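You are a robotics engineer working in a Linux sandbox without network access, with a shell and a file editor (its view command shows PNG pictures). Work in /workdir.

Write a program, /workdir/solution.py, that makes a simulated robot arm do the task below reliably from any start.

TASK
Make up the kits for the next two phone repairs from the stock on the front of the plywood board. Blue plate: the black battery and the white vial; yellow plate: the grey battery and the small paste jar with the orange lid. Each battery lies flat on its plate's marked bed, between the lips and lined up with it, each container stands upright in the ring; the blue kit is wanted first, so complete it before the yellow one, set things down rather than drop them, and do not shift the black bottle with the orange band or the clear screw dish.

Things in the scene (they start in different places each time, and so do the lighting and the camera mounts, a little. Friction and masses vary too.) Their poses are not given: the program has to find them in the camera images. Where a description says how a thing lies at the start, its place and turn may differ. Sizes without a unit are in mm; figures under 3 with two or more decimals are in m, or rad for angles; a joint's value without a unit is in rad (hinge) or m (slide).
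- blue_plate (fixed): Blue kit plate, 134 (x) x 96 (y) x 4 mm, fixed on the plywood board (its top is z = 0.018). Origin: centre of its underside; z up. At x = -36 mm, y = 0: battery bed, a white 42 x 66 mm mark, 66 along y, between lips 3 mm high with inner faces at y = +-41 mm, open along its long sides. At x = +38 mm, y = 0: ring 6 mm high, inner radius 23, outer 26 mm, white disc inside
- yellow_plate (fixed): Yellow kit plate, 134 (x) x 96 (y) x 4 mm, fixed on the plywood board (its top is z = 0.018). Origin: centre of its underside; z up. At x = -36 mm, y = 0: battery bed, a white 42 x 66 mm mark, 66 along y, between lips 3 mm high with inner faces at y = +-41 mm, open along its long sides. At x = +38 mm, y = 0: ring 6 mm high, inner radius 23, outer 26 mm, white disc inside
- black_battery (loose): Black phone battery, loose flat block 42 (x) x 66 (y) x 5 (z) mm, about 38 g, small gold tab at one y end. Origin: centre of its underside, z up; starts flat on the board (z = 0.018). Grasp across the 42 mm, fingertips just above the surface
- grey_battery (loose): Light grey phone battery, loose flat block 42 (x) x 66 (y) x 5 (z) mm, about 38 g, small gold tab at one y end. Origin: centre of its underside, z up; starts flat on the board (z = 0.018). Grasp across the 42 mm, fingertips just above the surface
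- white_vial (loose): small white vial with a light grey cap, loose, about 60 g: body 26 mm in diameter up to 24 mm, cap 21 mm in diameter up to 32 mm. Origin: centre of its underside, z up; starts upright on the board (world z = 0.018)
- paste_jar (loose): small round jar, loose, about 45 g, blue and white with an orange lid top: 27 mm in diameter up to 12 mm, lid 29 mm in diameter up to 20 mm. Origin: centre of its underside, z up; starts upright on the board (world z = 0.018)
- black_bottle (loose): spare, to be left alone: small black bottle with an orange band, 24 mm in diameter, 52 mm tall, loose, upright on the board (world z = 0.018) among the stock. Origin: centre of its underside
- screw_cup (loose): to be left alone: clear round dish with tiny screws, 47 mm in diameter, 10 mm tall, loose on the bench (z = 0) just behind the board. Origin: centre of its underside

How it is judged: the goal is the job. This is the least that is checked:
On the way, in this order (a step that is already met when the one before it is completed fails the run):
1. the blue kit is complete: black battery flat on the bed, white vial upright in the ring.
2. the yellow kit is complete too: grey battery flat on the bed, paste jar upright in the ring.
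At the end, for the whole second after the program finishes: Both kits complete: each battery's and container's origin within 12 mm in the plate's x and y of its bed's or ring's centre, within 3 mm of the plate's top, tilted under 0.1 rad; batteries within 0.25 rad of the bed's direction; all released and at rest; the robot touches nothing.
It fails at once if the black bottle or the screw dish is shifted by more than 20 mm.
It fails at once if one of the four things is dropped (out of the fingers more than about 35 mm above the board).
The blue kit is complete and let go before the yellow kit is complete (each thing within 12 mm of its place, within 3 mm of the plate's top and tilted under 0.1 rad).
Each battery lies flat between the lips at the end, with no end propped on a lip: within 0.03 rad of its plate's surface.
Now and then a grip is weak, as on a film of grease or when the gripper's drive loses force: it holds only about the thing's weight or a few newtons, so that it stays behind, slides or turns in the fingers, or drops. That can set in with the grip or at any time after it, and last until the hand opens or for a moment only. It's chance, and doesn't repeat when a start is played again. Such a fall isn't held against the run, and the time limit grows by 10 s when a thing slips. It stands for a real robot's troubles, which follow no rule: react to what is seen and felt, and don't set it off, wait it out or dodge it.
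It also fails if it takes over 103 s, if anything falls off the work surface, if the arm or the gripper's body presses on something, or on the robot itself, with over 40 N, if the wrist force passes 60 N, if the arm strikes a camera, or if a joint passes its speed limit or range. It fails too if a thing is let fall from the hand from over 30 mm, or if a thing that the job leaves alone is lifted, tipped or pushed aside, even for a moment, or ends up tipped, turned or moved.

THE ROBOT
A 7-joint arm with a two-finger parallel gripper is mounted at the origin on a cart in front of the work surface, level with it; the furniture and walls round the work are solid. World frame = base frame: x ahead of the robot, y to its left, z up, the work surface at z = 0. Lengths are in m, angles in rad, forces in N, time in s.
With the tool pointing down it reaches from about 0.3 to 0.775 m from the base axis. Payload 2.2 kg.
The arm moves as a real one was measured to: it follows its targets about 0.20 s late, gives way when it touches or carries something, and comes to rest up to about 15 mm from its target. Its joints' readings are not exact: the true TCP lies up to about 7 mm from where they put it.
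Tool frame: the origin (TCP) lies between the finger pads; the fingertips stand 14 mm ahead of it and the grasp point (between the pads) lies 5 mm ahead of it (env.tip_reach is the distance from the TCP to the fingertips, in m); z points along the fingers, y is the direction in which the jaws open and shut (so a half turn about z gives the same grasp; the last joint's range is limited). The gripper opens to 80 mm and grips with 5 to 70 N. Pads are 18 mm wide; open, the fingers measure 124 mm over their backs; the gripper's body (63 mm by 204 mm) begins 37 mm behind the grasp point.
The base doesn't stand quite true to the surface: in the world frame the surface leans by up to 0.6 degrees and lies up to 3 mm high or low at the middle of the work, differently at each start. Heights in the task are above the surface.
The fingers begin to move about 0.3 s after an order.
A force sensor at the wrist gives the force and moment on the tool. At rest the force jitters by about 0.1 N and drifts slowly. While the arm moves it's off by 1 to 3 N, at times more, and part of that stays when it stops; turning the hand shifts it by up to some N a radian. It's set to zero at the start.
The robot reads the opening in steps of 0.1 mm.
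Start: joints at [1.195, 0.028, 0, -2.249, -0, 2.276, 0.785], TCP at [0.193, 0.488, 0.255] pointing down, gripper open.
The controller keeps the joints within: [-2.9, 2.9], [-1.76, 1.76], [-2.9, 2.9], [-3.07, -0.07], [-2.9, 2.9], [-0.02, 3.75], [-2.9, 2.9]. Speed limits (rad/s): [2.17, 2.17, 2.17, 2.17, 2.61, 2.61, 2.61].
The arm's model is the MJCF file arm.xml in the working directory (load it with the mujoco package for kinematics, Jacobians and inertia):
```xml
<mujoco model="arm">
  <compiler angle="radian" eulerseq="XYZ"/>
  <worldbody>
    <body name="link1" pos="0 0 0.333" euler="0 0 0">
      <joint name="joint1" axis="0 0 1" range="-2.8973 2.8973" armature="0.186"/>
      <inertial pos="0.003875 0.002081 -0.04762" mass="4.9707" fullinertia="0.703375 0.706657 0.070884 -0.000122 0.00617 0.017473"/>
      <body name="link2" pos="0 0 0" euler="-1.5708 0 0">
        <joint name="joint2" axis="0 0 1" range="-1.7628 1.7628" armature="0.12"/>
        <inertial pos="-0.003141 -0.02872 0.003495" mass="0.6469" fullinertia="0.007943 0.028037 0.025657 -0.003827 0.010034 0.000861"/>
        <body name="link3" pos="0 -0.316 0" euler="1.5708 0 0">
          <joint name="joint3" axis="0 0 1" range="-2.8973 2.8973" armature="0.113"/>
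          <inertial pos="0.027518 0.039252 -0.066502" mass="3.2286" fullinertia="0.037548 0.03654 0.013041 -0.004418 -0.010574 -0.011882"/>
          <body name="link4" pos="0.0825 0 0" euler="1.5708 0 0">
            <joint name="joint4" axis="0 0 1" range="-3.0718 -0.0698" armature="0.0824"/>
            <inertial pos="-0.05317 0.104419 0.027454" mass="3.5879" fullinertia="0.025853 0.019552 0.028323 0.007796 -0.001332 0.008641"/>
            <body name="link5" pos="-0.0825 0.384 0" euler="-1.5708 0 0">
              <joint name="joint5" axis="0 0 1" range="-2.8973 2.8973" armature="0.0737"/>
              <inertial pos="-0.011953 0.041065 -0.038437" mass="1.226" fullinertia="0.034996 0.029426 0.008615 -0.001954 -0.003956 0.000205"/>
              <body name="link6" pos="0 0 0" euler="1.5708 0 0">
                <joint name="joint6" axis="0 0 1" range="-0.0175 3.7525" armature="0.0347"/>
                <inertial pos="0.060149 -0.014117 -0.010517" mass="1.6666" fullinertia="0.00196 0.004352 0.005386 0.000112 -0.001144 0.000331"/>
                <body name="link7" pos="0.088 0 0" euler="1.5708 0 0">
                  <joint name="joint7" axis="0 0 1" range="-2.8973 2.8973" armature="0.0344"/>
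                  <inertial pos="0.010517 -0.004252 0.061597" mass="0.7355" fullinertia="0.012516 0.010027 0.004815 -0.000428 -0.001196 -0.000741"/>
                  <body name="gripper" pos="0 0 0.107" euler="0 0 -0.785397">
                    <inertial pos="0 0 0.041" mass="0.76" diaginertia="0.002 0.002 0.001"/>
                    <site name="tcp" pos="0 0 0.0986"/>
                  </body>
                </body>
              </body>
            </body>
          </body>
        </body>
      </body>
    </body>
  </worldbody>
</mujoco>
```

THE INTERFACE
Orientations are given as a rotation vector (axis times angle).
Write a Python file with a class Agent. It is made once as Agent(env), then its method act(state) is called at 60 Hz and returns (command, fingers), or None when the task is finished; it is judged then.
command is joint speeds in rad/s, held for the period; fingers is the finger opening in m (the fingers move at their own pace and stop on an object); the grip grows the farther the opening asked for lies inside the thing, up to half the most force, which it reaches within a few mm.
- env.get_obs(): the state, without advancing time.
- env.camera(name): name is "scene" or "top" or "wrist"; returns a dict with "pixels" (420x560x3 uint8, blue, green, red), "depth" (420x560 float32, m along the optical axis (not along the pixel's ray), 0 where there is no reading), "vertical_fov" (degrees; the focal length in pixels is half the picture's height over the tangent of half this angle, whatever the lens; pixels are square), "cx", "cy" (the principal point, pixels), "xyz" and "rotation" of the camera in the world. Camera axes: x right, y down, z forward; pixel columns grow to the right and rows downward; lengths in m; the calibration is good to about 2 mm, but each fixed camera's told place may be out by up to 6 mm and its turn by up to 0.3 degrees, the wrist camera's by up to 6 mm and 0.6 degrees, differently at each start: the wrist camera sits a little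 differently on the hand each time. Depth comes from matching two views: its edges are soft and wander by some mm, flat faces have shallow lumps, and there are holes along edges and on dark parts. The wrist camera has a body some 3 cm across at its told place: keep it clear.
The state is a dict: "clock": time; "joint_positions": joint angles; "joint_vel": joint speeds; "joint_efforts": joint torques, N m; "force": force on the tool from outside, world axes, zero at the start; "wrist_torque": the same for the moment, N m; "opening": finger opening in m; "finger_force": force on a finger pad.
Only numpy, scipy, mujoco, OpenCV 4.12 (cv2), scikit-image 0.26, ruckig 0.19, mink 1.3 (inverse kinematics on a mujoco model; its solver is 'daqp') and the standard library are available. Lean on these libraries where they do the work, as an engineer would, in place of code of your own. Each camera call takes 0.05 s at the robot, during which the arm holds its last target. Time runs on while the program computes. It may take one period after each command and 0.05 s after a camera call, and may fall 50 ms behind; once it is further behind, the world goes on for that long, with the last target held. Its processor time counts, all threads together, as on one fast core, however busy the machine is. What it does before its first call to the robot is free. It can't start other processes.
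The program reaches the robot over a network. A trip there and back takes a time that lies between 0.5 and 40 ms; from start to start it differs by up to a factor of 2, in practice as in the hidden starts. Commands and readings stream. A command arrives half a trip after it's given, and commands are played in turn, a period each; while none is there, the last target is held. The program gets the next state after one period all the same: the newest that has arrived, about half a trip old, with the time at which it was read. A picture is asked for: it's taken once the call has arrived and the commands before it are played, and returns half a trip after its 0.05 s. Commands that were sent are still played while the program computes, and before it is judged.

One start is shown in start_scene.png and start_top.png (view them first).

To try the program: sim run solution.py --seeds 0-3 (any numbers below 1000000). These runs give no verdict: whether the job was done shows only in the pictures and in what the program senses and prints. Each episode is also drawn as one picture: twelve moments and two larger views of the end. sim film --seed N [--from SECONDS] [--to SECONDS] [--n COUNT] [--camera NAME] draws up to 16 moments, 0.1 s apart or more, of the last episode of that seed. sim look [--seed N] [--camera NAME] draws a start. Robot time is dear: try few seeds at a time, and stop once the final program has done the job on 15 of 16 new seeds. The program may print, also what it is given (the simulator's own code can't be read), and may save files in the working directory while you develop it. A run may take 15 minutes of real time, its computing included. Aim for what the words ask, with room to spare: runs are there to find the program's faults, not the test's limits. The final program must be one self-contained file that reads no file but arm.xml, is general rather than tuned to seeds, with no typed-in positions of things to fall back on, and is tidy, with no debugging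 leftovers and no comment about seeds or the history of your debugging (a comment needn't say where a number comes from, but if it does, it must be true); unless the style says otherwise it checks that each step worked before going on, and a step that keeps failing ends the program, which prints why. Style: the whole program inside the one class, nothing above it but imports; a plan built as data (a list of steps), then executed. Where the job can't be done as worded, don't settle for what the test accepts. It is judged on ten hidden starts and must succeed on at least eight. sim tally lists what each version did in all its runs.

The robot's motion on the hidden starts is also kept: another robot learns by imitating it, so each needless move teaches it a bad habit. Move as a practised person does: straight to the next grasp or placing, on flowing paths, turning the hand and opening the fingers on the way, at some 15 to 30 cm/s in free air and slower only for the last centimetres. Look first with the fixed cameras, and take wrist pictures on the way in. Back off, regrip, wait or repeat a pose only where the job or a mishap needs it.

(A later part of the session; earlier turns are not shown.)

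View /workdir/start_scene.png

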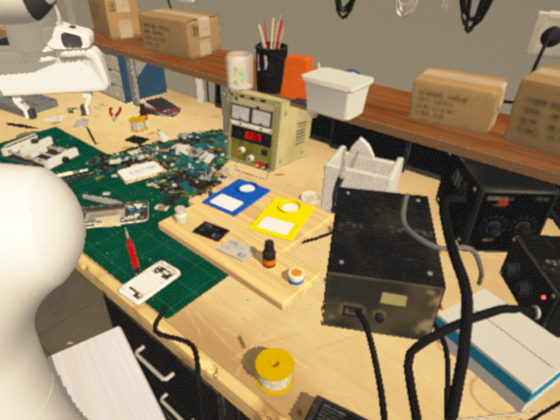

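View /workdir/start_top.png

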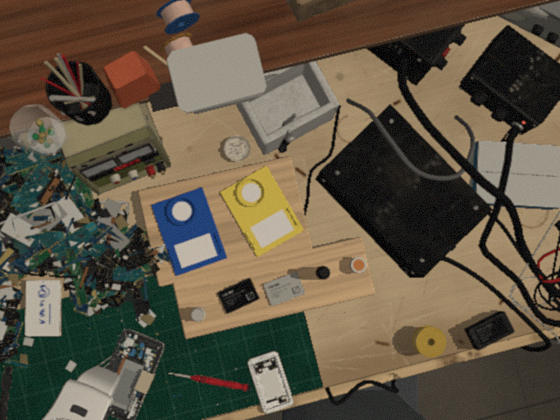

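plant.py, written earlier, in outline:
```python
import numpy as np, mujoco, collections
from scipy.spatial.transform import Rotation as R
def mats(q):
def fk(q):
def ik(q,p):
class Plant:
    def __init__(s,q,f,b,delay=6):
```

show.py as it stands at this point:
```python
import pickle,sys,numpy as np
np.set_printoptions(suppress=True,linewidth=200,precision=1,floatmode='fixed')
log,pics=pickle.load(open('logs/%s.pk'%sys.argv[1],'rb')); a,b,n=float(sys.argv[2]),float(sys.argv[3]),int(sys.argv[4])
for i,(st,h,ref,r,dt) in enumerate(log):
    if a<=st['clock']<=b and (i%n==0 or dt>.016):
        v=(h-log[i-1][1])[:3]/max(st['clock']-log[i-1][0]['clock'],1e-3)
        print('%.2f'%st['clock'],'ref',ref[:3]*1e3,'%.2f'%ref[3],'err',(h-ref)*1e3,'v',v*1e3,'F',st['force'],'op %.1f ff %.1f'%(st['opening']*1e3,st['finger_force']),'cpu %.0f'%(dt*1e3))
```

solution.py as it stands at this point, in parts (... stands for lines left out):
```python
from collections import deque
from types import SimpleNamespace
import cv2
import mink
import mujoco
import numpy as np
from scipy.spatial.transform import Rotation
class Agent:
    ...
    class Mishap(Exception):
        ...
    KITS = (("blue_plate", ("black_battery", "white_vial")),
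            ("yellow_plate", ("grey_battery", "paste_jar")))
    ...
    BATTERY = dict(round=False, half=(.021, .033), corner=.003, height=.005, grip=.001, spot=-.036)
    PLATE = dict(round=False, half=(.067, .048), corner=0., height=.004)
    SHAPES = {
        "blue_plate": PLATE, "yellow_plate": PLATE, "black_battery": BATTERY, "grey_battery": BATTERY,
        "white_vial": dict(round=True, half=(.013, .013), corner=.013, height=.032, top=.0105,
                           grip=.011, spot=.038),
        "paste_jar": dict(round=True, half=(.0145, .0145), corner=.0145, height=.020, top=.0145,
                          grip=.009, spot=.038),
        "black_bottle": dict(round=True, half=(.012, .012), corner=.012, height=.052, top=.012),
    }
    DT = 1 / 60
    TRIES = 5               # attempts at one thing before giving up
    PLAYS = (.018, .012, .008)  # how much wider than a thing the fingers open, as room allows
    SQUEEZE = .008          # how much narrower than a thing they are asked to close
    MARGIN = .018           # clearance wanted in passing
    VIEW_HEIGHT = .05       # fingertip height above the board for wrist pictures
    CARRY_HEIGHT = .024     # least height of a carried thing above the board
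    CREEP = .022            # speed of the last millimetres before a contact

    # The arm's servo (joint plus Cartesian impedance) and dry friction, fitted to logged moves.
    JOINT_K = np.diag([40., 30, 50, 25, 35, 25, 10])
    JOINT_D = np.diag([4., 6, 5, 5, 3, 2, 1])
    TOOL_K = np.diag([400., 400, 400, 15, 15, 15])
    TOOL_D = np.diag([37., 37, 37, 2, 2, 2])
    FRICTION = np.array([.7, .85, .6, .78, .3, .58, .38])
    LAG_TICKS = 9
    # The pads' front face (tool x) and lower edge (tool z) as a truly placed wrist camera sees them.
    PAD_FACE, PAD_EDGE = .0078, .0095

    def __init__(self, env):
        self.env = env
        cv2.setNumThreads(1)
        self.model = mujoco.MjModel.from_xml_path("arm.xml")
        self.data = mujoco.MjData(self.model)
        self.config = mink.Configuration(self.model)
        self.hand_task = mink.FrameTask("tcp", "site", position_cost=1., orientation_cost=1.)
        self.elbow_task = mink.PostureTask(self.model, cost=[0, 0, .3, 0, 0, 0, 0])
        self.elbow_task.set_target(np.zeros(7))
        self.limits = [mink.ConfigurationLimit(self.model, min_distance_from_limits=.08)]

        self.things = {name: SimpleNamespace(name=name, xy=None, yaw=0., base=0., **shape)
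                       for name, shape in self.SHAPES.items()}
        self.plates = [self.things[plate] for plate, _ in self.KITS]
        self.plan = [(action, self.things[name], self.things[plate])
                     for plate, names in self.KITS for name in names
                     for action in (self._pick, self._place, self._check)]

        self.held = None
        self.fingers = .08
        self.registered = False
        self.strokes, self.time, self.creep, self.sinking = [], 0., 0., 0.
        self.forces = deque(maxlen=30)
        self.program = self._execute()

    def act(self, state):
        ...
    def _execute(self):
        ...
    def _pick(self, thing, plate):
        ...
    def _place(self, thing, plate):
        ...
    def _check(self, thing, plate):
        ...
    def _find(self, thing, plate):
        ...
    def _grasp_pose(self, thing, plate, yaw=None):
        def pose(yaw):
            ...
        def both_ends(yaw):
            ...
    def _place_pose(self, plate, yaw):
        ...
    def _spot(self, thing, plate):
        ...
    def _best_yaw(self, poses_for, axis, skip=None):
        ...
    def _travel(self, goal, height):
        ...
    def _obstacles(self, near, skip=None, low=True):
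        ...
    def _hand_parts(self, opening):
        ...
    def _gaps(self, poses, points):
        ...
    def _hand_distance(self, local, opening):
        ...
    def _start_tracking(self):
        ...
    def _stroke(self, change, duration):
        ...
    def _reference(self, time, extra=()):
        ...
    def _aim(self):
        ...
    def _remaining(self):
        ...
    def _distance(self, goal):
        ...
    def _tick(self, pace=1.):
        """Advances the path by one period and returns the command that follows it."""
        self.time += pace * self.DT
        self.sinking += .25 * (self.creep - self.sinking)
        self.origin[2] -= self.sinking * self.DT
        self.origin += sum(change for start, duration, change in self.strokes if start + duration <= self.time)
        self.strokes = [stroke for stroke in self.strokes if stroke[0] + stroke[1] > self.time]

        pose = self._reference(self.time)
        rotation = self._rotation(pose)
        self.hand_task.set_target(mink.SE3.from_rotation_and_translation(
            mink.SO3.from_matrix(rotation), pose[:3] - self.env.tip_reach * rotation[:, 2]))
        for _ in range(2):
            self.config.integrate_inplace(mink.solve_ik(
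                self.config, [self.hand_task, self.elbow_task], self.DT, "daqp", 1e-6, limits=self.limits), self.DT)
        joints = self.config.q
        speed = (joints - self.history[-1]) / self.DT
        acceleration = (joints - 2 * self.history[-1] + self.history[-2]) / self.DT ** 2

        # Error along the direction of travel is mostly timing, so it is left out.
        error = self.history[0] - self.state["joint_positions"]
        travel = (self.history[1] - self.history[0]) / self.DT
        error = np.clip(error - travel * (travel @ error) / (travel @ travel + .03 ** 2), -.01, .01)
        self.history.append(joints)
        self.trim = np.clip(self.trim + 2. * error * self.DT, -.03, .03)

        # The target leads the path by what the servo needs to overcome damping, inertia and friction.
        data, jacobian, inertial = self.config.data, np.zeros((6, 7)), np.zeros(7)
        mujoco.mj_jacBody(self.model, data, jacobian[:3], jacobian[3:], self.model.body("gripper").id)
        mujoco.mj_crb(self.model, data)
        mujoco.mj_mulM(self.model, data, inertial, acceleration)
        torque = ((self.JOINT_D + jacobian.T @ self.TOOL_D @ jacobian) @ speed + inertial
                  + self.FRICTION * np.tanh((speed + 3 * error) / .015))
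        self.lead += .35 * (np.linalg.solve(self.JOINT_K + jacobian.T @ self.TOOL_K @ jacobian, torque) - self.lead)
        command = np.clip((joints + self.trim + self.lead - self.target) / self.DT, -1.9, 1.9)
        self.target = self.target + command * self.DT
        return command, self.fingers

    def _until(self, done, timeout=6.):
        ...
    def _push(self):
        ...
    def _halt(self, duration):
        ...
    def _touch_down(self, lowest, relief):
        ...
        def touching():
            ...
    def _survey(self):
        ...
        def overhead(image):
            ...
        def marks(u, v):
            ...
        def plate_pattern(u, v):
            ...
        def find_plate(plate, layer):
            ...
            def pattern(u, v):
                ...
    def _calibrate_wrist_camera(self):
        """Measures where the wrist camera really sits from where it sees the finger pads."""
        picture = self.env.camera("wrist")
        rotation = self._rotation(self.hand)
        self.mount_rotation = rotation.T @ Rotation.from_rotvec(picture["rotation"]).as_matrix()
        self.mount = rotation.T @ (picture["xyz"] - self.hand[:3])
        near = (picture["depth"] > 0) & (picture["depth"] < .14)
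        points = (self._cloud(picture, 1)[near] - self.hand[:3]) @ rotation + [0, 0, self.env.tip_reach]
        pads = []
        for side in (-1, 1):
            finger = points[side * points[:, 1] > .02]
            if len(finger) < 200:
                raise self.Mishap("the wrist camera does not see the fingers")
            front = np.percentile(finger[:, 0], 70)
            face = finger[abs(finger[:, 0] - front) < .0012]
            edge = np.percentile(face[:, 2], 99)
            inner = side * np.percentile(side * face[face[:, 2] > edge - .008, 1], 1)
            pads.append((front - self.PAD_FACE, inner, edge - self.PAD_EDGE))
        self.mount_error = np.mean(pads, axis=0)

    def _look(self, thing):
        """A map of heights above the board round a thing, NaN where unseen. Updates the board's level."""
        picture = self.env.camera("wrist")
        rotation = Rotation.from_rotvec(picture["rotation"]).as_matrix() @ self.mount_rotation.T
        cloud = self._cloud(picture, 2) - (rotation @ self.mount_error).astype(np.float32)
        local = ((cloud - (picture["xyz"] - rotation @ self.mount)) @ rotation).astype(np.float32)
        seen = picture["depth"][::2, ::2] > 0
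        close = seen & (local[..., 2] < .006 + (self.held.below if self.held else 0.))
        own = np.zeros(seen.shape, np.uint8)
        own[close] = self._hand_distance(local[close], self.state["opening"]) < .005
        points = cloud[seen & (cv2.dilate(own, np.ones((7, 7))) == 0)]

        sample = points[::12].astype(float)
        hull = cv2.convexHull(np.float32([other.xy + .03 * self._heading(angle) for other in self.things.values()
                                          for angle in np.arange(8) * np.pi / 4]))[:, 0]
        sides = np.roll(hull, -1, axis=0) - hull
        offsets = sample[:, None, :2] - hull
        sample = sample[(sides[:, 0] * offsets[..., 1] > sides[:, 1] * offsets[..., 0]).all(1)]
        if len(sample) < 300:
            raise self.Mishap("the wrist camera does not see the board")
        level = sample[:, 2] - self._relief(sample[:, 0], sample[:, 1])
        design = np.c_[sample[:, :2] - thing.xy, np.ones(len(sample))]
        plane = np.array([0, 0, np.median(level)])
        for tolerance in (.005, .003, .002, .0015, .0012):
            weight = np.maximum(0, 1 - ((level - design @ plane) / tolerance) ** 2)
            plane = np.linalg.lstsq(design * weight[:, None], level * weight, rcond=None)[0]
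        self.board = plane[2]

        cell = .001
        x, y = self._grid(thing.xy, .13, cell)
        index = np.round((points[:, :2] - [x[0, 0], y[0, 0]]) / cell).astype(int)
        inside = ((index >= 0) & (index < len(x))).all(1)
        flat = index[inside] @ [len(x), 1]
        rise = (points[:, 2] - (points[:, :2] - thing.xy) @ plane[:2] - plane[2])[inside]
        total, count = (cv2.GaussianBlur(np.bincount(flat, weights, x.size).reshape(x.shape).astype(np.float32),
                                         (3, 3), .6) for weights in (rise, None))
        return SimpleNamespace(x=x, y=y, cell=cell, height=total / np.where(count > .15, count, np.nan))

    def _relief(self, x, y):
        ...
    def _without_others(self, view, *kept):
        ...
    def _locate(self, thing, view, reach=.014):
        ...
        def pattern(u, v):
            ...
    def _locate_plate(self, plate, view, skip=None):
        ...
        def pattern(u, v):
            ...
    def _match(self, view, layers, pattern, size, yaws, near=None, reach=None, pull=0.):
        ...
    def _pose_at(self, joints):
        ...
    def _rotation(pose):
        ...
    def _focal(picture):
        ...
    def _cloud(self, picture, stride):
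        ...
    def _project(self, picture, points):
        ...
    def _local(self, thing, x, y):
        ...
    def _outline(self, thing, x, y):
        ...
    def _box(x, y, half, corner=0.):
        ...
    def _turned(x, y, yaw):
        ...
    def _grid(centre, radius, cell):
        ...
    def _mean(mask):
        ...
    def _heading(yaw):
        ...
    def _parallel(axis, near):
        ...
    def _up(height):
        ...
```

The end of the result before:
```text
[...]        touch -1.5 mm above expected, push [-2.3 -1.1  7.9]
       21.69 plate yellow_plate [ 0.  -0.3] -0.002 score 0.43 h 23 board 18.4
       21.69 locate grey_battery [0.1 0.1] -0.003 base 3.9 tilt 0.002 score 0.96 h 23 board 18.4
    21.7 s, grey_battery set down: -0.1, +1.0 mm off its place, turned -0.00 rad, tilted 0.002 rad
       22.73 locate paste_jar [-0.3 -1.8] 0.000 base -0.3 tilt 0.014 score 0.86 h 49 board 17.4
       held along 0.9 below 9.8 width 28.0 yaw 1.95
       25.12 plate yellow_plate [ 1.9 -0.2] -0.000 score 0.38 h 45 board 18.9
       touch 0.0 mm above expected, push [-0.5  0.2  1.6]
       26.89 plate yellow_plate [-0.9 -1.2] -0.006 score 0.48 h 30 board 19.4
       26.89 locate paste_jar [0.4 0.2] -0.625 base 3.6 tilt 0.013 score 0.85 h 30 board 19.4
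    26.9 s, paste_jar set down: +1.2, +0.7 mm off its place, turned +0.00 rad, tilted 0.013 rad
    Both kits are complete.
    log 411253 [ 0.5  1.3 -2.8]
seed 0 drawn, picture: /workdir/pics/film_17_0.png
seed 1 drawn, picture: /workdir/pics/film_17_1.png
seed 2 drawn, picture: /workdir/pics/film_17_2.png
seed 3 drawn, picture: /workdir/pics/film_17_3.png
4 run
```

```bash
cd /workdir; python show.py 411253 3.0 4.2 2; python show.py 407228 12.3 13.8 3; python show.py 407228 6.3 9 4
```

View /workdir/pics/film_17_3.png

```text
3.02 ref [384.7 286.6  18.5] 2.02 err [ 0.8  1.0  6.7 -5.0 -1.0 -3.3] v [ -2.6  -2.7 -19.4] F [-0.2 -0.4 -0.1] op 60.0 ff 0.0 cpu 0
3.06 ref [384.7 286.6  17.7] 2.02 err [ 0.7  0.9  6.8 -5.1 -1.0 -3.3] v [ -1.8  -4.2 -17.6] F [-0.3 -0.2 -0.2] op 60.0 ff 0.0 cpu 1
3.09 ref [384.7 286.6  17.0] 2.02 err [ 0.6  0.8  7.0 -5.1 -1.0 -3.3] v [ -3.7  -3.1 -18.9] F [-0.7  0.0 -0.1] op 60.0 ff 0.0 cpu 0
3.12 ref [384.7 286.6  16.3] 2.02 err [ 0.5  0.7  7.0 -5.1 -1.0 -3.2] v [ -4.0  -1.7 -19.7] F [-0.5  0.3 -0.3] op 60.0 ff 0.0 cpu 0
3.16 ref [384.7 286.6  15.5] 2.02 err [ 0.3  0.6  7.0 -5.1 -1.0 -3.0] v [ -6.0  -3.4 -23.1] F [-0.3  0.0 -0.4] op 60.0 ff 0.0 cpu 0
3.19 ref [384.7 286.6  14.8] 2.02 err [ 0.1  0.5  7.0 -5.0 -0.9 -2.7] v [ -6.0  -5.2 -25.3] F [-0.3 -0.1 -0.4] op 60.0 ff 0.0 cpu 0
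3.23 ref [384.7 286.6  14.1] 2.02 err [-0.0  0.4  6.8 -5.0 -0.9 -2.5] v [ -4.3  -2.8 -25.5] F [-0.0 -0.5  0.1] op 60.0 ff 0.0 cpu 0
3.26 ref [384.7 286.6  13.3] 2.02 err [-0.2  0.3  6.7 -5.0 -0.8 -2.2] v [ -4.2  -2.7 -26.6] F [ 0.1 -0.2 -0.1] op 60.0 ff 0.0 cpu 0
3.29 ref [384.7 286.6  12.6] 2.02 err [-0.3  0.2  6.6 -5.0 -0.7 -1.9] v [ -3.5  -2.3 -27.5] F [-0.2 -0.3 -0.3] op 60.0 ff 0.0 cpu 1
3.33 ref [384.7 286.6  11.9] 2.02 err [-0.3  0.2  6.4 -4.9 -0.7 -1.7] v [ -0.1  -0.9 -25.9] F [-0.0 -0.3 -0.0] op 60.0 ff 0.0 cpu 0
3.36 ref [384.7 286.6  11.5] 2.02 err [-0.3  0.2  6.1 -4.8 -0.8 -2.0] v [  5.7   2.8 -14.7] F [-9.0 -6.7 20.1] op 60.0 ff 11.4 cpu 0
3.39 ref [384.7 286.6  11.9] 2.02 err [-0.2  0.2  5.8 -4.8 -0.8 -2.3] v [1.1 1.4 3.3] F [-5.5 -4.2  7.0] op 60.0 ff 3.3 cpu 0
3.42 ref [384.7 286.6  13.0] 2.02 err [-0.2  0.2  4.7 -4.8 -0.8 -2.3] v [ 0.0 -0.9 -0.2] F [-5.3 -3.9  7.4] op 60.0 ff 3.8 cpu 0
3.46 ref [384.7 286.6  14.6] 2.02 err [-0.2  0.2  3.1 -4.8 -0.8 -2.3] v [-1.1 -0.1 -0.9] F [-5.4 -4.0  8.1] op 60.0 ff 4.3 cpu 0
3.49 ref [384.7 286.6  16.4] 2.02 err [-0.2  0.2  1.5 -4.9 -0.9 -2.5] v [ 2.5 -0.5  3.6] F [-4.4 -3.4  5.3] op 60.0 ff 2.8 cpu 0
3.52 ref [384.7 286.6  17.7] 2.02 err [-0.1  0.3  0.2 -4.6 -0.9 -2.7] v [3.3 0.3 4.0] F [ 0.2  0.2 -0.4] op 60.0 ff 0.0 cpu 1
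3.56 ref [384.7 286.6  18.5] 2.02 err [-0.0  0.4 -0.2 -4.1 -1.0 -3.2] v [ 5.8  2.9 13.0] F [-0.6 -0.1 -0.5] op 60.0 ff 0.0 cpu 0
3.59 ref [384.7 286.6  18.6] 2.02 err [ 0.2  0.5  0.4 -3.6 -1.0 -3.4] v [ 5.5  4.0 24.2] F [-0.3 -0.0 -0.5] op 60.0 ff 0.0 cpu 0
3.62 ref [384.7 286.6  18.6] 2.02 err [ 0.3  0.6  1.3 -3.1 -1.0 -3.1] v [ 3.6  2.4 29.1] F [-0.2 -0.3 -0.5] op 60.0 ff 0.0 cpu 1
3.66 ref [384.7 286.6  18.6] 2.02 err [ 0.3  0.7  2.2 -2.7 -0.9 -2.6] v [ 3.6  1.9 25.6] F [-0.1 -0.2  0.3] op 60.0 ff 0.0 cpu 1
3.69 ref [384.7 286.6  18.6] 2.02 err [ 0.4  0.7  2.7 -2.4 -0.8 -2.3] v [ 0.5  1.0 12.2] F [-0.1  0.2  0.5] op 60.0 ff 0.0 cpu 0
3.73 ref [384.7 286.6  18.6] 2.02 err [ 0.4  0.7  2.8 -2.3 -0.8 -2.1] v [-0.0  0.2 -0.3] F [ 0.2  0.4 -0.0] op 58.9 ff 0.0 cpu 0
3.76 ref [384.7 286.6  18.6] 2.02 err [ 0.3  0.6  2.6 -2.2 -0.7 -1.8] v [-2.7 -0.7 -4.6] F [-0.1  0.1 -0.3] op 56.6 ff 0.0 cpu 2
3.79 ref [384.7 286.6  18.6] 2.02 err [ 0.2  0.6  2.5 -2.2 -0.7 -1.6] v [-1.1  0.4 -1.7] F [-0.0 -0.0 -0.5] op 53.9 ff 0.0 cpu 0
3.83 ref [384.7 286.6  18.6] 2.02 err [ 0.2  0.6  2.5 -2.2 -0.7 -1.6] v [0.4 1.2 0.4] F [-0.2 -0.1 -0.5] op 50.7 ff 0.0 cpu 4
3.86 ref [384.7 286.6  18.6] 2.02 err [ 0.2  0.6  2.5 -2.2 -0.7 -1.6] v [-0.3 -1.3 -0.4] F [-0.5  0.1 -0.3] op 47.6 ff 0.0 cpu 2
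3.89 ref [384.7 286.6  18.6] 2.02 err [ 0.2  0.6  2.5 -2.2 -0.7 -1.5] v [-1.3  0.3 -1.3] F [-0.2  0.1 -0.2] op 44.3 ff 0.0 cpu 2
3.92 ref [384.7 286.6  18.6] 2.02 err [ 0.2  0.5  2.4 -2.2 -0.6 -1.4] v [-0.8 -0.4 -1.7] F [-0.0  0.2 -0.1] op 41.0 ff 0.0 cpu 1
3.96 ref [384.7 286.6  18.6] 2.02 err [ 0.2  0.5  2.3 -2.3 -0.6 -1.2] v [-1.1 -1.2 -2.2] F [-0.1 -0.2  0.4] op 37.8 ff 0.7 cpu 0
3.99 ref [384.7 286.6  18.6] 2.02 err [ 0.1  0.5  2.3 -2.2 -0.6 -1.2] v [-0.1 -0.1 -0.4] F [0.2 0.1 0.7] op 35.9 ff 1.4 cpu 0
4.03 ref [384.7 286.6  18.6] 2.02 err [ 0.1  0.5  2.3 -2.2 -0.6 -1.2] v [-0.1  0.0 -0.2] F [0.2 0.0 1.2] op 35.0 ff 2.1 cpu 0
4.06 ref [384.7 286.6  18.6] 2.02 err [ 0.1  0.5  2.3 -2.3 -0.6 -1.2] v [ 0.2 -0.5  0.1] F [0.3 0.2 1.2] op 34.5 ff 2.2 cpu 0
4.09 ref [384.7 286.6  18.6] 2.02 err [ 0.2  0.5  2.3 -2.3 -0.6 -1.2] v [ 1.1 -1.5 -0.3] F [0.4 0.4 1.4] op 34.2 ff 2.2 cpu 0
4.12 ref [384.7 286.6  18.6] 2.02 err [ 0.2  0.5  2.3 -2.3 -0.6 -1.2] v [ 0.4 -0.3  0.6] F [0.2 0.3 1.4] op 34.1 ff 2.3 cpu 0
4.16 ref [384.7 286.6  18.6] 2.02 err [ 0.2  0.5  2.3 -2.2 -0.6 -1.2] v [ 0.3 -1.3 -0.2] F [0.3 0.1 1.4] op 34.1 ff 2.4 cpu 0
4.19 ref [384.7 286.6  18.6] 2.02 err [ 0.1  0.5  2.3 -2.2 -0.6 -1.2] v [-0.0  0.6 -0.0] F [0.3 0.4 1.3] op 34.1 ff 2.4 cpu 2
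12.34 ref [401.8 202.9  33.5] 1.93 err [-2.3 -0.2 16.9 -4.1 -0.4 -4.3] v [   9.6    1.3 -130.2] F [ 0.2 -0.1  0.3] op 60.0 ff 0.0 cpu 0
12.39 ref [401.8 202.9  29.8] 1.93 err [-1.8 -0.0 14.3 -0.3 -0.4 -3.8] v [   8.7    3.6 -124.0] F [ 0.1  0.2 -0.1] op 60.0 ff 0.0 cpu 0
12.44 ref [401.8 202.9  26.8] 1.93 err [-1.3  0.2 11.7  1.8 -0.3 -3.2] v [   9.6    4.3 -107.8] F [ 0.6 -0.1 -0.2] op 60.0 ff 0.0 cpu 0
12.49 ref [401.8 202.9  24.6] 1.93 err [-0.9  0.4  9.1  2.5 -0.2 -2.6] v [  7.7   3.8 -88.0] F [ 0.4 -1.0 -0.8] op 60.0 ff 0.0 cpu 1
12.54 ref [401.8 202.9  23.1] 1.93 err [-0.5  0.6  6.9  2.5 -0.2 -2.2] v [  8.9   3.9 -69.0] F [ 0.1 -0.3 -0.7] op 60.0 ff 0.0 cpu 1
12.59 ref [401.8 202.9  22.0] 1.93 err [-0.1  0.8  5.1  2.5 -0.1 -2.0] v [  7.8   3.9 -52.8] F [-0.1 -0.5 -1.0] op 60.0 ff 0.0 cpu 1
12.64 ref [401.8 202.9  20.9] 1.93 err [ 0.3  1.0  4.1  2.5 -0.1 -1.8] v [  6.2   4.0 -34.1] F [-0.3 -0.3  0.2] op 60.0 ff 0.0 cpu 0
12.69 ref [401.8 202.9  19.8] 1.93 err [ 0.6  1.2  3.9  2.5 -0.1 -1.7] v [  5.6   3.0 -20.8] F [ 0.0 -0.3  0.3] op 60.0 ff 0.0 cpu 1
12.74 ref [401.8 202.9  18.7] 1.93 err [ 0.7  1.2  4.1  2.5 -0.1 -1.7] v [  2.4   1.5 -17.3] F [0.3 0.1 0.3] op 60.0 ff 0.0 cpu 1
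12.79 ref [401.8 202.9  17.6] 1.93 err [ 0.8  1.3  4.4  2.5 -0.1 -1.7] v [  0.3  -0.1 -17.7] F [0.2 0.3 0.3] op 60.0 ff 0.0 cpu 0
12.84 ref [401.8 202.9  16.5] 1.93 err [ 0.7  1.2  4.5  2.5 -0.1 -1.6] v [ -3.1  -1.4 -20.2] F [0.3 0.6 0.4] op 60.0 ff 0.0 cpu 1
12.89 ref [401.8 202.9  15.4] 1.93 err [ 0.6  1.1  4.6  2.4 -0.1 -1.5] v [ -3.1  -4.3 -21.5] F [-0.3  0.6  0.2] op 60.0 ff 0.0 cpu 1
12.94 ref [401.8 202.9  15.7] 1.93 err [ 0.6  1.1  4.0  2.4 -0.2 -2.5] v [-2.2  0.1  1.1] F [-5.3 -2.4  8.5] op 60.0 ff 4.0 cpu 0
12.99 ref [401.8 202.9  17.1] 1.93 err [ 0.6  1.1  2.6  2.4 -0.2 -2.5] v [-0.9 -0.1 -0.8] F [-4.7 -2.3  8.4] op 60.0 ff 4.0 cpu 0
13.04 ref [401.8 202.9  19.0] 1.93 err [ 0.7  1.1  0.8  2.4 -0.2 -2.8] v [ 1.3 -0.3  4.0] F [-2.5 -1.0  2.6] op 60.0 ff 1.2 cpu 0
13.09 ref [401.8 202.9  20.4] 1.93 err [ 0.8  1.2 -0.3  2.3 -0.3 -3.3] v [ 3.0 -0.5  6.9] F [-0.1  0.1 -0.3] op 60.0 ff 0.0 cpu 0
13.14 ref [401.8 202.9  20.7] 1.93 err [ 1.0  1.2  0.1  2.1 -0.3 -3.7] v [ 2.3 -2.8 16.0] F [0.3 0.0 0.1] op 60.0 ff 0.0 cpu 0
13.19 ref [401.8 202.9  20.7] 1.93 err [ 1.0  1.1  1.0  1.9 -0.3 -3.1] v [-1.6 -3.0 17.3] F [ 0.2 -0.4  0.0] op 60.0 ff 0.0 cpu 3
13.24 ref [401.8 202.9  20.7] 1.93 err [ 0.9  0.9  1.5  1.6 -0.2 -2.3] v [-1.0 -2.7  3.3] F [-0.2  0.0  0.3] op 59.9 ff 0.0 cpu 0
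13.29 ref [401.8 202.9  20.7] 1.93 err [ 0.9  0.7  1.4  1.3 -0.2 -2.0] v [-1.7 -2.4 -1.7] F [-0.1  0.2 -0.1] op 57.2 ff 0.0 cpu 1
13.34 ref [401.8 202.9  20.7] 1.93 err [ 0.9  0.6  1.3  1.1 -0.1 -1.9] v [1.2 0.1 0.3] F [ 0.1 -0.1  0.0] op 53.0 ff 0.0 cpu 0
13.39 ref [401.8 202.9  20.7] 1.93 err [ 0.9  0.6  1.3  1.0 -0.1 -1.9] v [ 0.1  0.4 -0.0] F [-0.0  0.0  0.0] op 48.4 ff 0.0 cpu 0
13.44 ref [401.8 202.9  20.7] 1.93 err [ 0.9  0.6  1.3  1.0 -0.1 -1.9] v [-0.5 -1.2 -1.1] F [-0.2 -0.1  0.1] op 43.5 ff 0.1 cpu 0
13.49 ref [401.8 202.9  20.8] 1.93 err [ 0.9  0.6  1.3  1.0 -0.1 -1.9] v [-0.6 -1.6 -0.3] F [ 0.1 -0.1  0.2] op 40.7 ff 35.0 cpu 0
13.54 ref [401.8 202.9  21.6] 1.93 err [ 0.9  0.6  0.4  1.1 -0.1 -1.9] v [-1.4  1.3 -0.4] F [-0.2  0.0  0.1] op 40.6 ff 35.0 cpu 0
13.59 ref [401.8 202.9  24.0] 1.93 err [ 0.9  0.6 -1.9  1.0 -0.1 -1.9] v [ 0.7  1.2 -0.0] F [-0.2 -0.2 -0.1] op 40.6 ff 35.0 cpu 0
13.64 ref [401.8 202.9  27.9] 1.93 err [ 0.9  0.5 -5.9  1.0 -0.1 -1.9] v [0.8 1.0 1.4] F [ 0.1  0.0 -0.4] op 40.6 ff 35.0 cpu 2
13.69 ref [402.1 203.6  33.2] 1.93 err [  0.6  -0.2 -10.7   1.1  -0.1  -1.8] v [-4.5 -0.1 14.0] F [ 0.1 -0.1 -1.1] op 40.6 ff 35.0 cpu 0
13.74 ref [402.8 205.4  39.2] 1.93 err [ -0.5  -2.2 -15.1   1.3   0.0  -0.5] v [-7.9 -3.3 42.8] F [-0.3 -0.7 -2.2] op 40.6 ff 35.0 cpu 0
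13.79 ref [404.2 208.8  45.2] 1.93 err [ -2.0  -5.6 -17.7   1.7   0.1   0.7] v [ 0.7  0.8 80.1] F [-0.4 -0.9 -1.3] op 40.6 ff 35.0 cpu 0
6.35 ref [495.0 223.8  63.5] 1.93 err [  0.6   0.5 -24.3  -2.1  -1.0  -2.0] v [  2.7   0.7 144.8] F [-0.2  1.8 -1.1] op 49.0 ff 0.0 cpu 0
6.37 ref [495.0 223.8  65.8] 1.93 err [  0.7   0.5 -24.0  -2.1  -0.9  -2.1] v [  4.3   1.0 158.4] F [-0.1  1.6 -1.1] op 49.0 ff 0.0 cpu 179
6.50 ref [494.7 223.4  71.3] 1.93 err [ 1.5  1.2 -6.0 -2.0 -1.0 -3.4] v [  1.7   2.0 164.2] F [ 0.4 -0.5  1.0] op 49.0 ff 0.0 cpu 2
6.57 ref [492.8 220.9  74.4] 1.93 err [ 3.2  3.6 -0.1 -2.0 -1.0 -5.0] v [ -6.9  -2.4 114.5] F [1.1 0.2 0.8] op 49.0 ff 0.0 cpu 0
6.63 ref [488.7 215.4  73.5] 1.93 err [ 6.3  8.4  5.7 -1.0 -0.9 -4.6] v [-23.4 -19.5  45.8] F [-0.1  0.2  1.4] op 49.0 ff 0.0 cpu 1
6.70 ref [482.2 206.6  71.7] 1.93 err [ 9.8 14.4  7.5  1.8 -0.4 -0.3] v [-62.3 -58.7 -30.0] F [1.2 1.7 0.5] op 49.0 ff 0.0 cpu 1
6.77 ref [473.6 195.2  70.4] 1.93 err [13.3 19.8  4.6  3.9 -0.1  4.8] v [ -83.8 -107.3  -74.6] F [2.2 2.0 0.1] op 49.0 ff 0.0 cpu 0
6.83 ref [463.9 182.2  69.9] 1.93 err [16.1 23.3 -0.1  4.7 -0.0  7.2] v [-114.2 -165.5  -75.3] F [ 1.8  1.1 -0.0] op 46.4 ff 0.0 cpu 0
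6.90 ref [454.0 168.9  69.9] 1.93 err [17.4 24.0 -4.2  4.6  0.1  8.9] v [-137.3 -202.7  -50.5] F [0.2 0.4 0.1] op 44.6 ff 0.0 cpu 0
6.97 ref [444.9 156.6  69.8] 1.93 err [16.8 22.0 -6.2  3.8  0.2  9.6] v [-147.8 -218.7  -19.0] F [ 0.4 -0.1 -0.6] op 44.1 ff 0.0 cpu 2
7.03 ref [437.4 146.6  69.2] 1.93 err [14.6 17.6 -5.8  2.7  0.1  9.2] v [-144.2 -212.6    3.3] F [-0.1  0.4 -0.3] op 44.0 ff 0.0 cpu 1
7.07 ref [434.5 142.7  68.3] 1.93 err [12.8 14.7 -4.6  2.2  0.1  8.6] v [-136.5 -198.8   10.1] F [-0.5 -0.1 -0.1] op 44.0 ff 0.0 cpu 44
7.18 ref [432.2 139.6  66.9] 1.93 err [ 1.9 -0.3 -2.0  1.3 -0.0  5.4] v [ -91.8 -120.1    2.9] F [-0.2 -1.4  0.5] op 44.0 ff 0.0 cpu 3
7.25 ref [429.2 135.3  62.5] 1.93 err [-0.1 -1.6  2.0  1.3 -0.0  4.3] v [-63.7 -62.9  -7.0] F [-0.9 -1.4  0.4] op 44.0 ff 0.0 cpu 1
7.32 ref [428.1 133.2  56.4] 1.93 err [-1.9 -1.8  7.2  2.1  0.0  3.1] v [-31.7 -18.1 -20.4] F [-1.3 -0.9  0.4] op 44.0 ff 0.0 cpu 0
7.38 ref [427.7 132.0  49.4] 1.93 err [-2.9 -1.0 11.9  3.0  0.1  1.2] v [-11.4  -1.4 -44.8] F [-0.7  0.1  0.6] op 44.0 ff 0.0 cpu 0
7.45 ref [427.5 131.2  42.5] 1.93 err [-2.8 -0.3 14.5  3.2  0.3 -1.2] v [ -2.6  -2.5 -76.8] F [ 0.2 -0.5  0.8] op 44.0 ff 0.0 cpu 1
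7.52 ref [427.4 131.0  36.7] 1.93 err [-2.8 -0.0 14.2  3.2  0.4 -2.3] v [  1.4   1.6 -97.2] F [ 0.6  0.2 -0.0] op 44.0 ff 0.0 cpu 1
7.58 ref [427.4 131.0  32.6] 1.93 err [-2.6  0.0 11.5  3.2  0.4 -2.4] v [   5.4    2.5 -100.4] F [ 0.4 -0.4  0.7] op 44.0 ff 0.0 cpu 0
7.65 ref [427.4 131.0  30.4] 1.93 err [-2.0  0.2  7.6  3.2  0.4 -2.0] v [ 10.0   2.6 -84.0] F [-0.2 -0.5 -0.2] op 44.0 ff 0.0 cpu 1
7.72 ref [427.4 131.0  29.9] 1.93 err [-1.3  0.4  3.6  3.2  0.4 -1.5] v [ 10.0   3.7 -57.9] F [ 0.1 -0.2 -1.2] op 44.0 ff 0.0 cpu 0
7.78 ref [427.4 131.0  29.9] 1.93 err [-0.6  0.6  1.1  3.3  0.4 -1.2] v [ 10.2   3.6 -26.3] F [-0.6  0.1 -0.9] op 44.0 ff 0.0 cpu 0
7.85 ref [427.4 131.0  29.9] 1.93 err [-0.0  0.8  0.4  3.2  0.4 -1.0] v [ 8.8  2.9 -1.2] F [-0.2 -0.2 -0.4] op 44.0 ff 0.0 cpu 0
7.92 ref [427.4 131.0  29.9] 1.93 err [ 0.4  0.9  0.6  3.2  0.4 -1.7] v [4.7 1.1 1.9] F [-0.0 -0.1  0.1] op 44.0 ff 0.0 cpu 0
7.98 ref [427.4 131.0  29.9] 1.93 err [ 0.4  1.0  0.6  3.3  0.4 -1.8] v [1.3 0.8 0.7] F [ 0.0  0.1 -0.1] op 44.0 ff 0.0 cpu 0
8.05 ref [427.4 131.0  29.9] 1.93 err [ 0.4  0.9  0.6  3.2  0.4 -1.8] v [ 0.5 -1.3  0.0] F [-0.0 -0.0  0.0] op 41.3 ff 0.0 cpu 0
8.12 ref [427.4 131.0  29.9] 1.93 err [ 0.4  0.9  0.6  3.2  0.4 -1.8] v [-0.4  0.1 -0.6] F [-0.1  0.2 -0.0] op 35.5 ff 0.0 cpu 2
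8.18 ref [427.4 131.0  29.9] 1.93 err [ 0.4  0.9  0.6  3.3  0.4 -1.7] v [-0.1 -0.2 -0.4] F [-0.0 -0.3 -0.0] op 29.1 ff 0.0 cpu 0
8.23 ref [427.4 131.0  29.9] 1.93 err [ 0.4  0.9  0.6  3.2  0.4 -1.7] v [-0.0 -0.4  0.2] F [ 0.0  0.1 -0.1] op 25.2 ff 35.0 cpu 20
8.25 ref [427.4 131.0  29.9] 1.93 err [ 0.4  0.9  0.5  3.2  0.4 -1.7] v [ 0.2 -0.3  0.0] F [-0.4  0.0  1.3] op 25.1 ff 35.0 cpu 0
8.32 ref [427.4 131.0  31.4] 1.93 err [ 0.4  0.9 -0.9  3.2  0.4 -1.7] v [-0.4  0.3 -0.2] F [-0.2  0.0  0.7] op 25.1 ff 35.0 cpu 0
8.38 ref [427.4 131.0  35.5] 1.93 err [ 0.4  0.9 -5.1  3.2  0.4 -1.8] v [1.9 1.0 1.8] F [-0.3 -0.0  0.2] op 25.1 ff 35.0 cpu 1
8.45 ref [428.0 131.5  42.2] 1.94 err [ -0.1   0.4 -11.1   1.0   0.4  -1.6] v [ 1.5 -1.0 19.1] F [ 0.4 -0.4 -1.7] op 25.1 ff 35.0 cpu 1
8.52 ref [430.3 133.5  50.1] 1.94 err [ -2.2  -1.6 -16.0  -7.1   0.3  -0.2] v [ 1.6 -1.2 61.4] F [-0.1 -0.7 -1.5] op 25.1 ff 35.0 cpu 0
8.58 ref [434.8 137.4  57.5] 1.96 err [ -6.0  -5.3 -17.5 -23.1   0.2   0.6] v [ 19.3   6.8 104.4] F [ 0.2 -0.7 -2.5] op 25.1 ff 35.0 cpu 0
8.65 ref [441.9 143.6  62.9] 1.98 err [-10.9 -10.4 -15.0 -43.4   0.2   0.4] v [ 44.3  25.4 124.9] F [-0.5 -1.2 -0.9] op 25.1 ff 35.0 cpu 1
8.72 ref [451.4 151.9  65.6] 2.02 err [-15.8 -15.4  -9.4 -62.3   0.3  -0.3] v [ 84.5  65.1 118.7] F [-0.3 -1.1 -1.3] op 25.1 ff 35.0 cpu 0
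8.78 ref [463.2 162.1  66.1] 2.06 err [-20.2 -19.6  -3.3 -78.5   0.4  -1.6] v [127.1 106.1  85.3] F [-1.0 -1.5 -0.1] op 25.1 ff 35.0 cpu 0
8.85 ref [476.6 173.8  66.1] 2.11 err [-23.9 -22.8   0.7 -90.8   0.6  -2.9] v [158.3 140.7  44.3] F [-1.5 -1.1  0.8] op 25.1 ff 35.0 cpu 1
8.92 ref [491.0 186.3  66.1] 2.16 err [-26.5 -24.6   2.2 -98.2   0.9  -4.0] v [185.7 171.0  10.3] F [-1.1 -0.3 -0.7] op 25.1 ff 35.0 cpu 0
8.98 ref [505.6 199.0  66.1] 2.21 err [ -27.8  -25.2    2.4 -100.4    1.2   -4.5] v [208.0 189.2  -0.3] F [-1.1 -0.9 -0.2] op 25.1 ff 35.0 cpu 0
```

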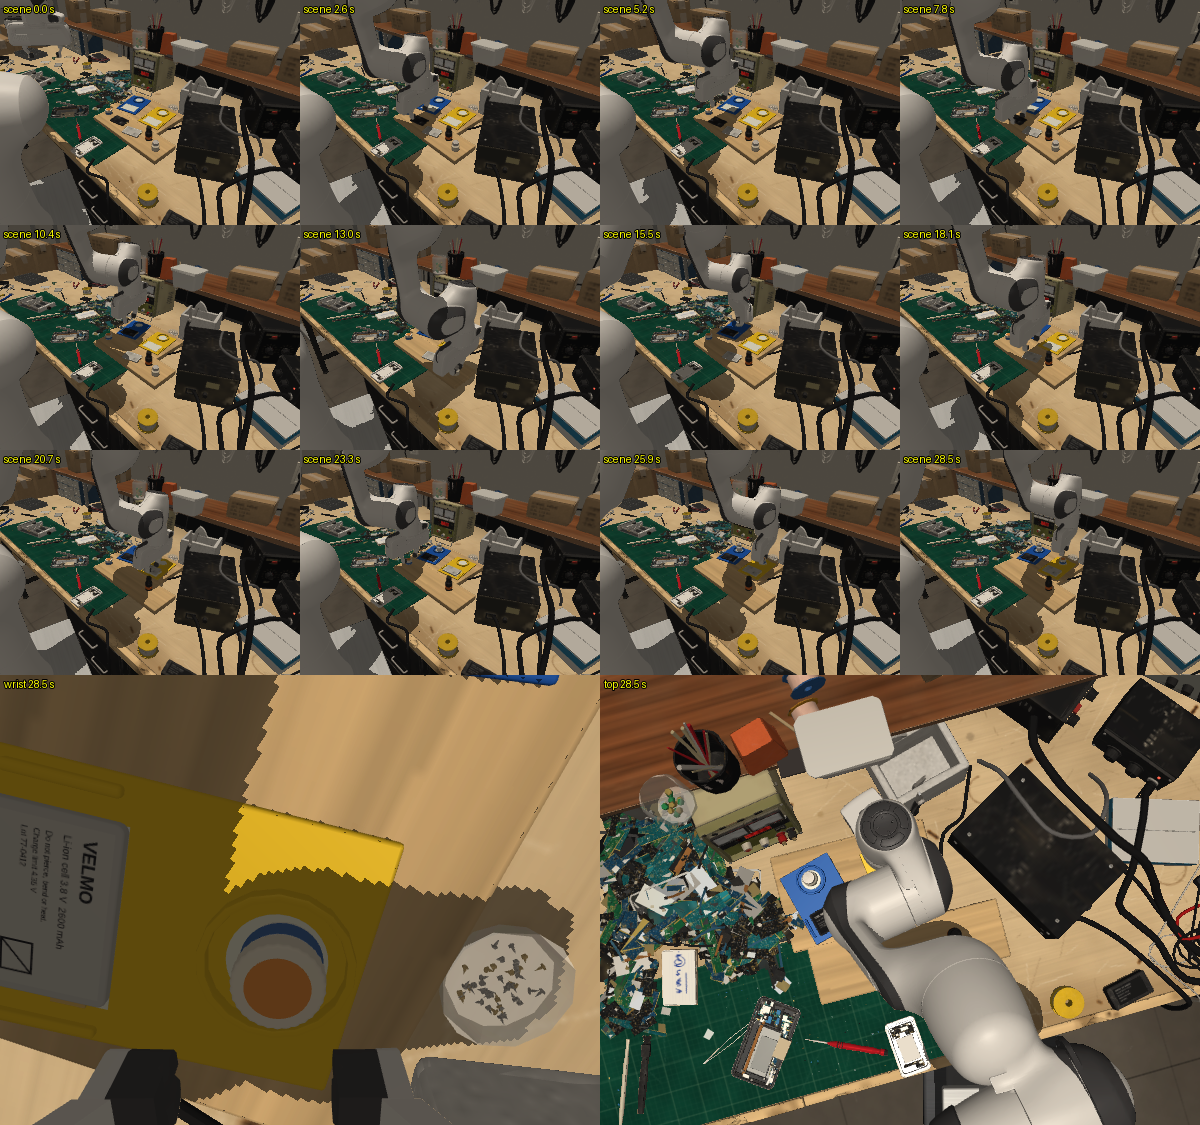

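```bash
cd /workdir; python - <<'E'
s=open('solution.py').read()
def rep(a,b):
    global s
    assert s.count(a)==1,(a,s.count(a))
    s=s.replace(a,b)
rep("""        # Error along the direction of travel is mostly timing, so it is left out.
        error = self.history[0] - self.state["joint_positions"]
        travel = (self.history[1] - self.history[0]) / self.DT
        error = np.clip(error - travel * (travel @ error) / (travel @ travel + .03 ** 2), -.01, .01)
        self.history.append(joints)
        self.trim = np.clip(self.trim + 2. * error * self.DT, -.03, .03)
""","""        # At speed, and just after a picture has held the arm up, the error is mostly timing: it counts less.
        travel = np.linalg.norm(self.history[1] - self.history[0]) / self.DT
        trust = np.clip((self.time - self.pictured - .15) / .2, 0, 1) / (1 + (travel / self.G) ** 2)
        error = trust * np.clip(self.history[0] - self.state["joint_positions"], -.012, .012)
        self.history.append(joints)
        self.trim = np.clip(self.trim + self.KI * error * self.DT, -.03, .03)
""")
rep("(speed + 3 * error) / .015","(speed + self.KE * error) / .015")
rep("    LAG_TICKS = 9\n","    LAG_TICKS = 8\n    G, KI, KE = .2, 2., 3.\n")
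rep("        self.forces = deque","        self.pictured = 0.\n        self.forces = deque")
rep("""        picture = self.env.camera("wrist")
        rotation = Rotation.from_rotvec(picture["rotation"]).as_matrix() @ self.mount""","""        picture, self.pictured = self.env.camera("wrist"), self.time
        rotation = Rotation.from_rotvec(picture["rotation"]).as_matrix() @ self.mount""")
open('solution.py','w').write(s)
E
cat > fit2.py <<'E'
from plant import *
import pickle,glob
from scipy.optimize import least_squares
for k in ('407228','434597'):
    log,_=pickle.load(open('logs/%s.pk'%k,'rb')); log=log[1:800]
    t=np.array([l[0]['clock'] for l in log]); Q=np.array([l[0]['joint_positions'] for l in log]); T=Q[0]+np.cumsum([l[3][0] for l in log],0)/60
    t-=t[0]; tt=np.arange(0,t[-1],1/60)
    # a command issued on a tick that took a picture is played when the picture has returned
    te=np.r_[t[1:]-1/60,t[-1]]; idx=np.maximum(np.searchsorted(te,tt+4e-3)-1,0)
    def res(x,dl):
        p=Plant(Q[0],x[:7],x[7:],dl); o=[]
        for i in idx: o.append(p.q); p.step(T[i])
        o=np.array(o); return (np.stack([np.interp(t,tt,o[:,j]) for j in range(7)],1)-Q).ravel()*1e3
    x=np.array([.8,.9,.6,.85,.4,.62,.39,.1,.3,-.1,-.33,0,-.07,0])
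    dl=min((5,6,7,8),key=lambda d:res(x,d).std())
    r=least_squares(lambda x:res(x,dl),x,max_nfev=4,jac=lambda x:(lambda r0:np.stack([(res(x+.03*e,dl)-r0)/.03 for e in np.eye(14)],1))(res(x,dl)),loss='soft_l1')
    print(dl,r.x,r.fun.reshape(-1,7).std(0))
E
OMP_NUM_THREADS=1 python fit2.py
```

```text
7 [ 0.81  1.11  0.42  0.97  0.4   0.66  0.39 -0.1   0.41 -0.34 -0.26 -0.   -0.02  0.05] [2.12 4.6  1.06 4.82 0.01 3.04 3.46]
7 [ 0.84  1.21  0.58  1.    0.4   0.68  0.4   0.01  0.53 -0.18 -0.26 -0.    0.03  0.05] [2.26 3.94 0.82 4.35 0.01 3.28 3.02]
```

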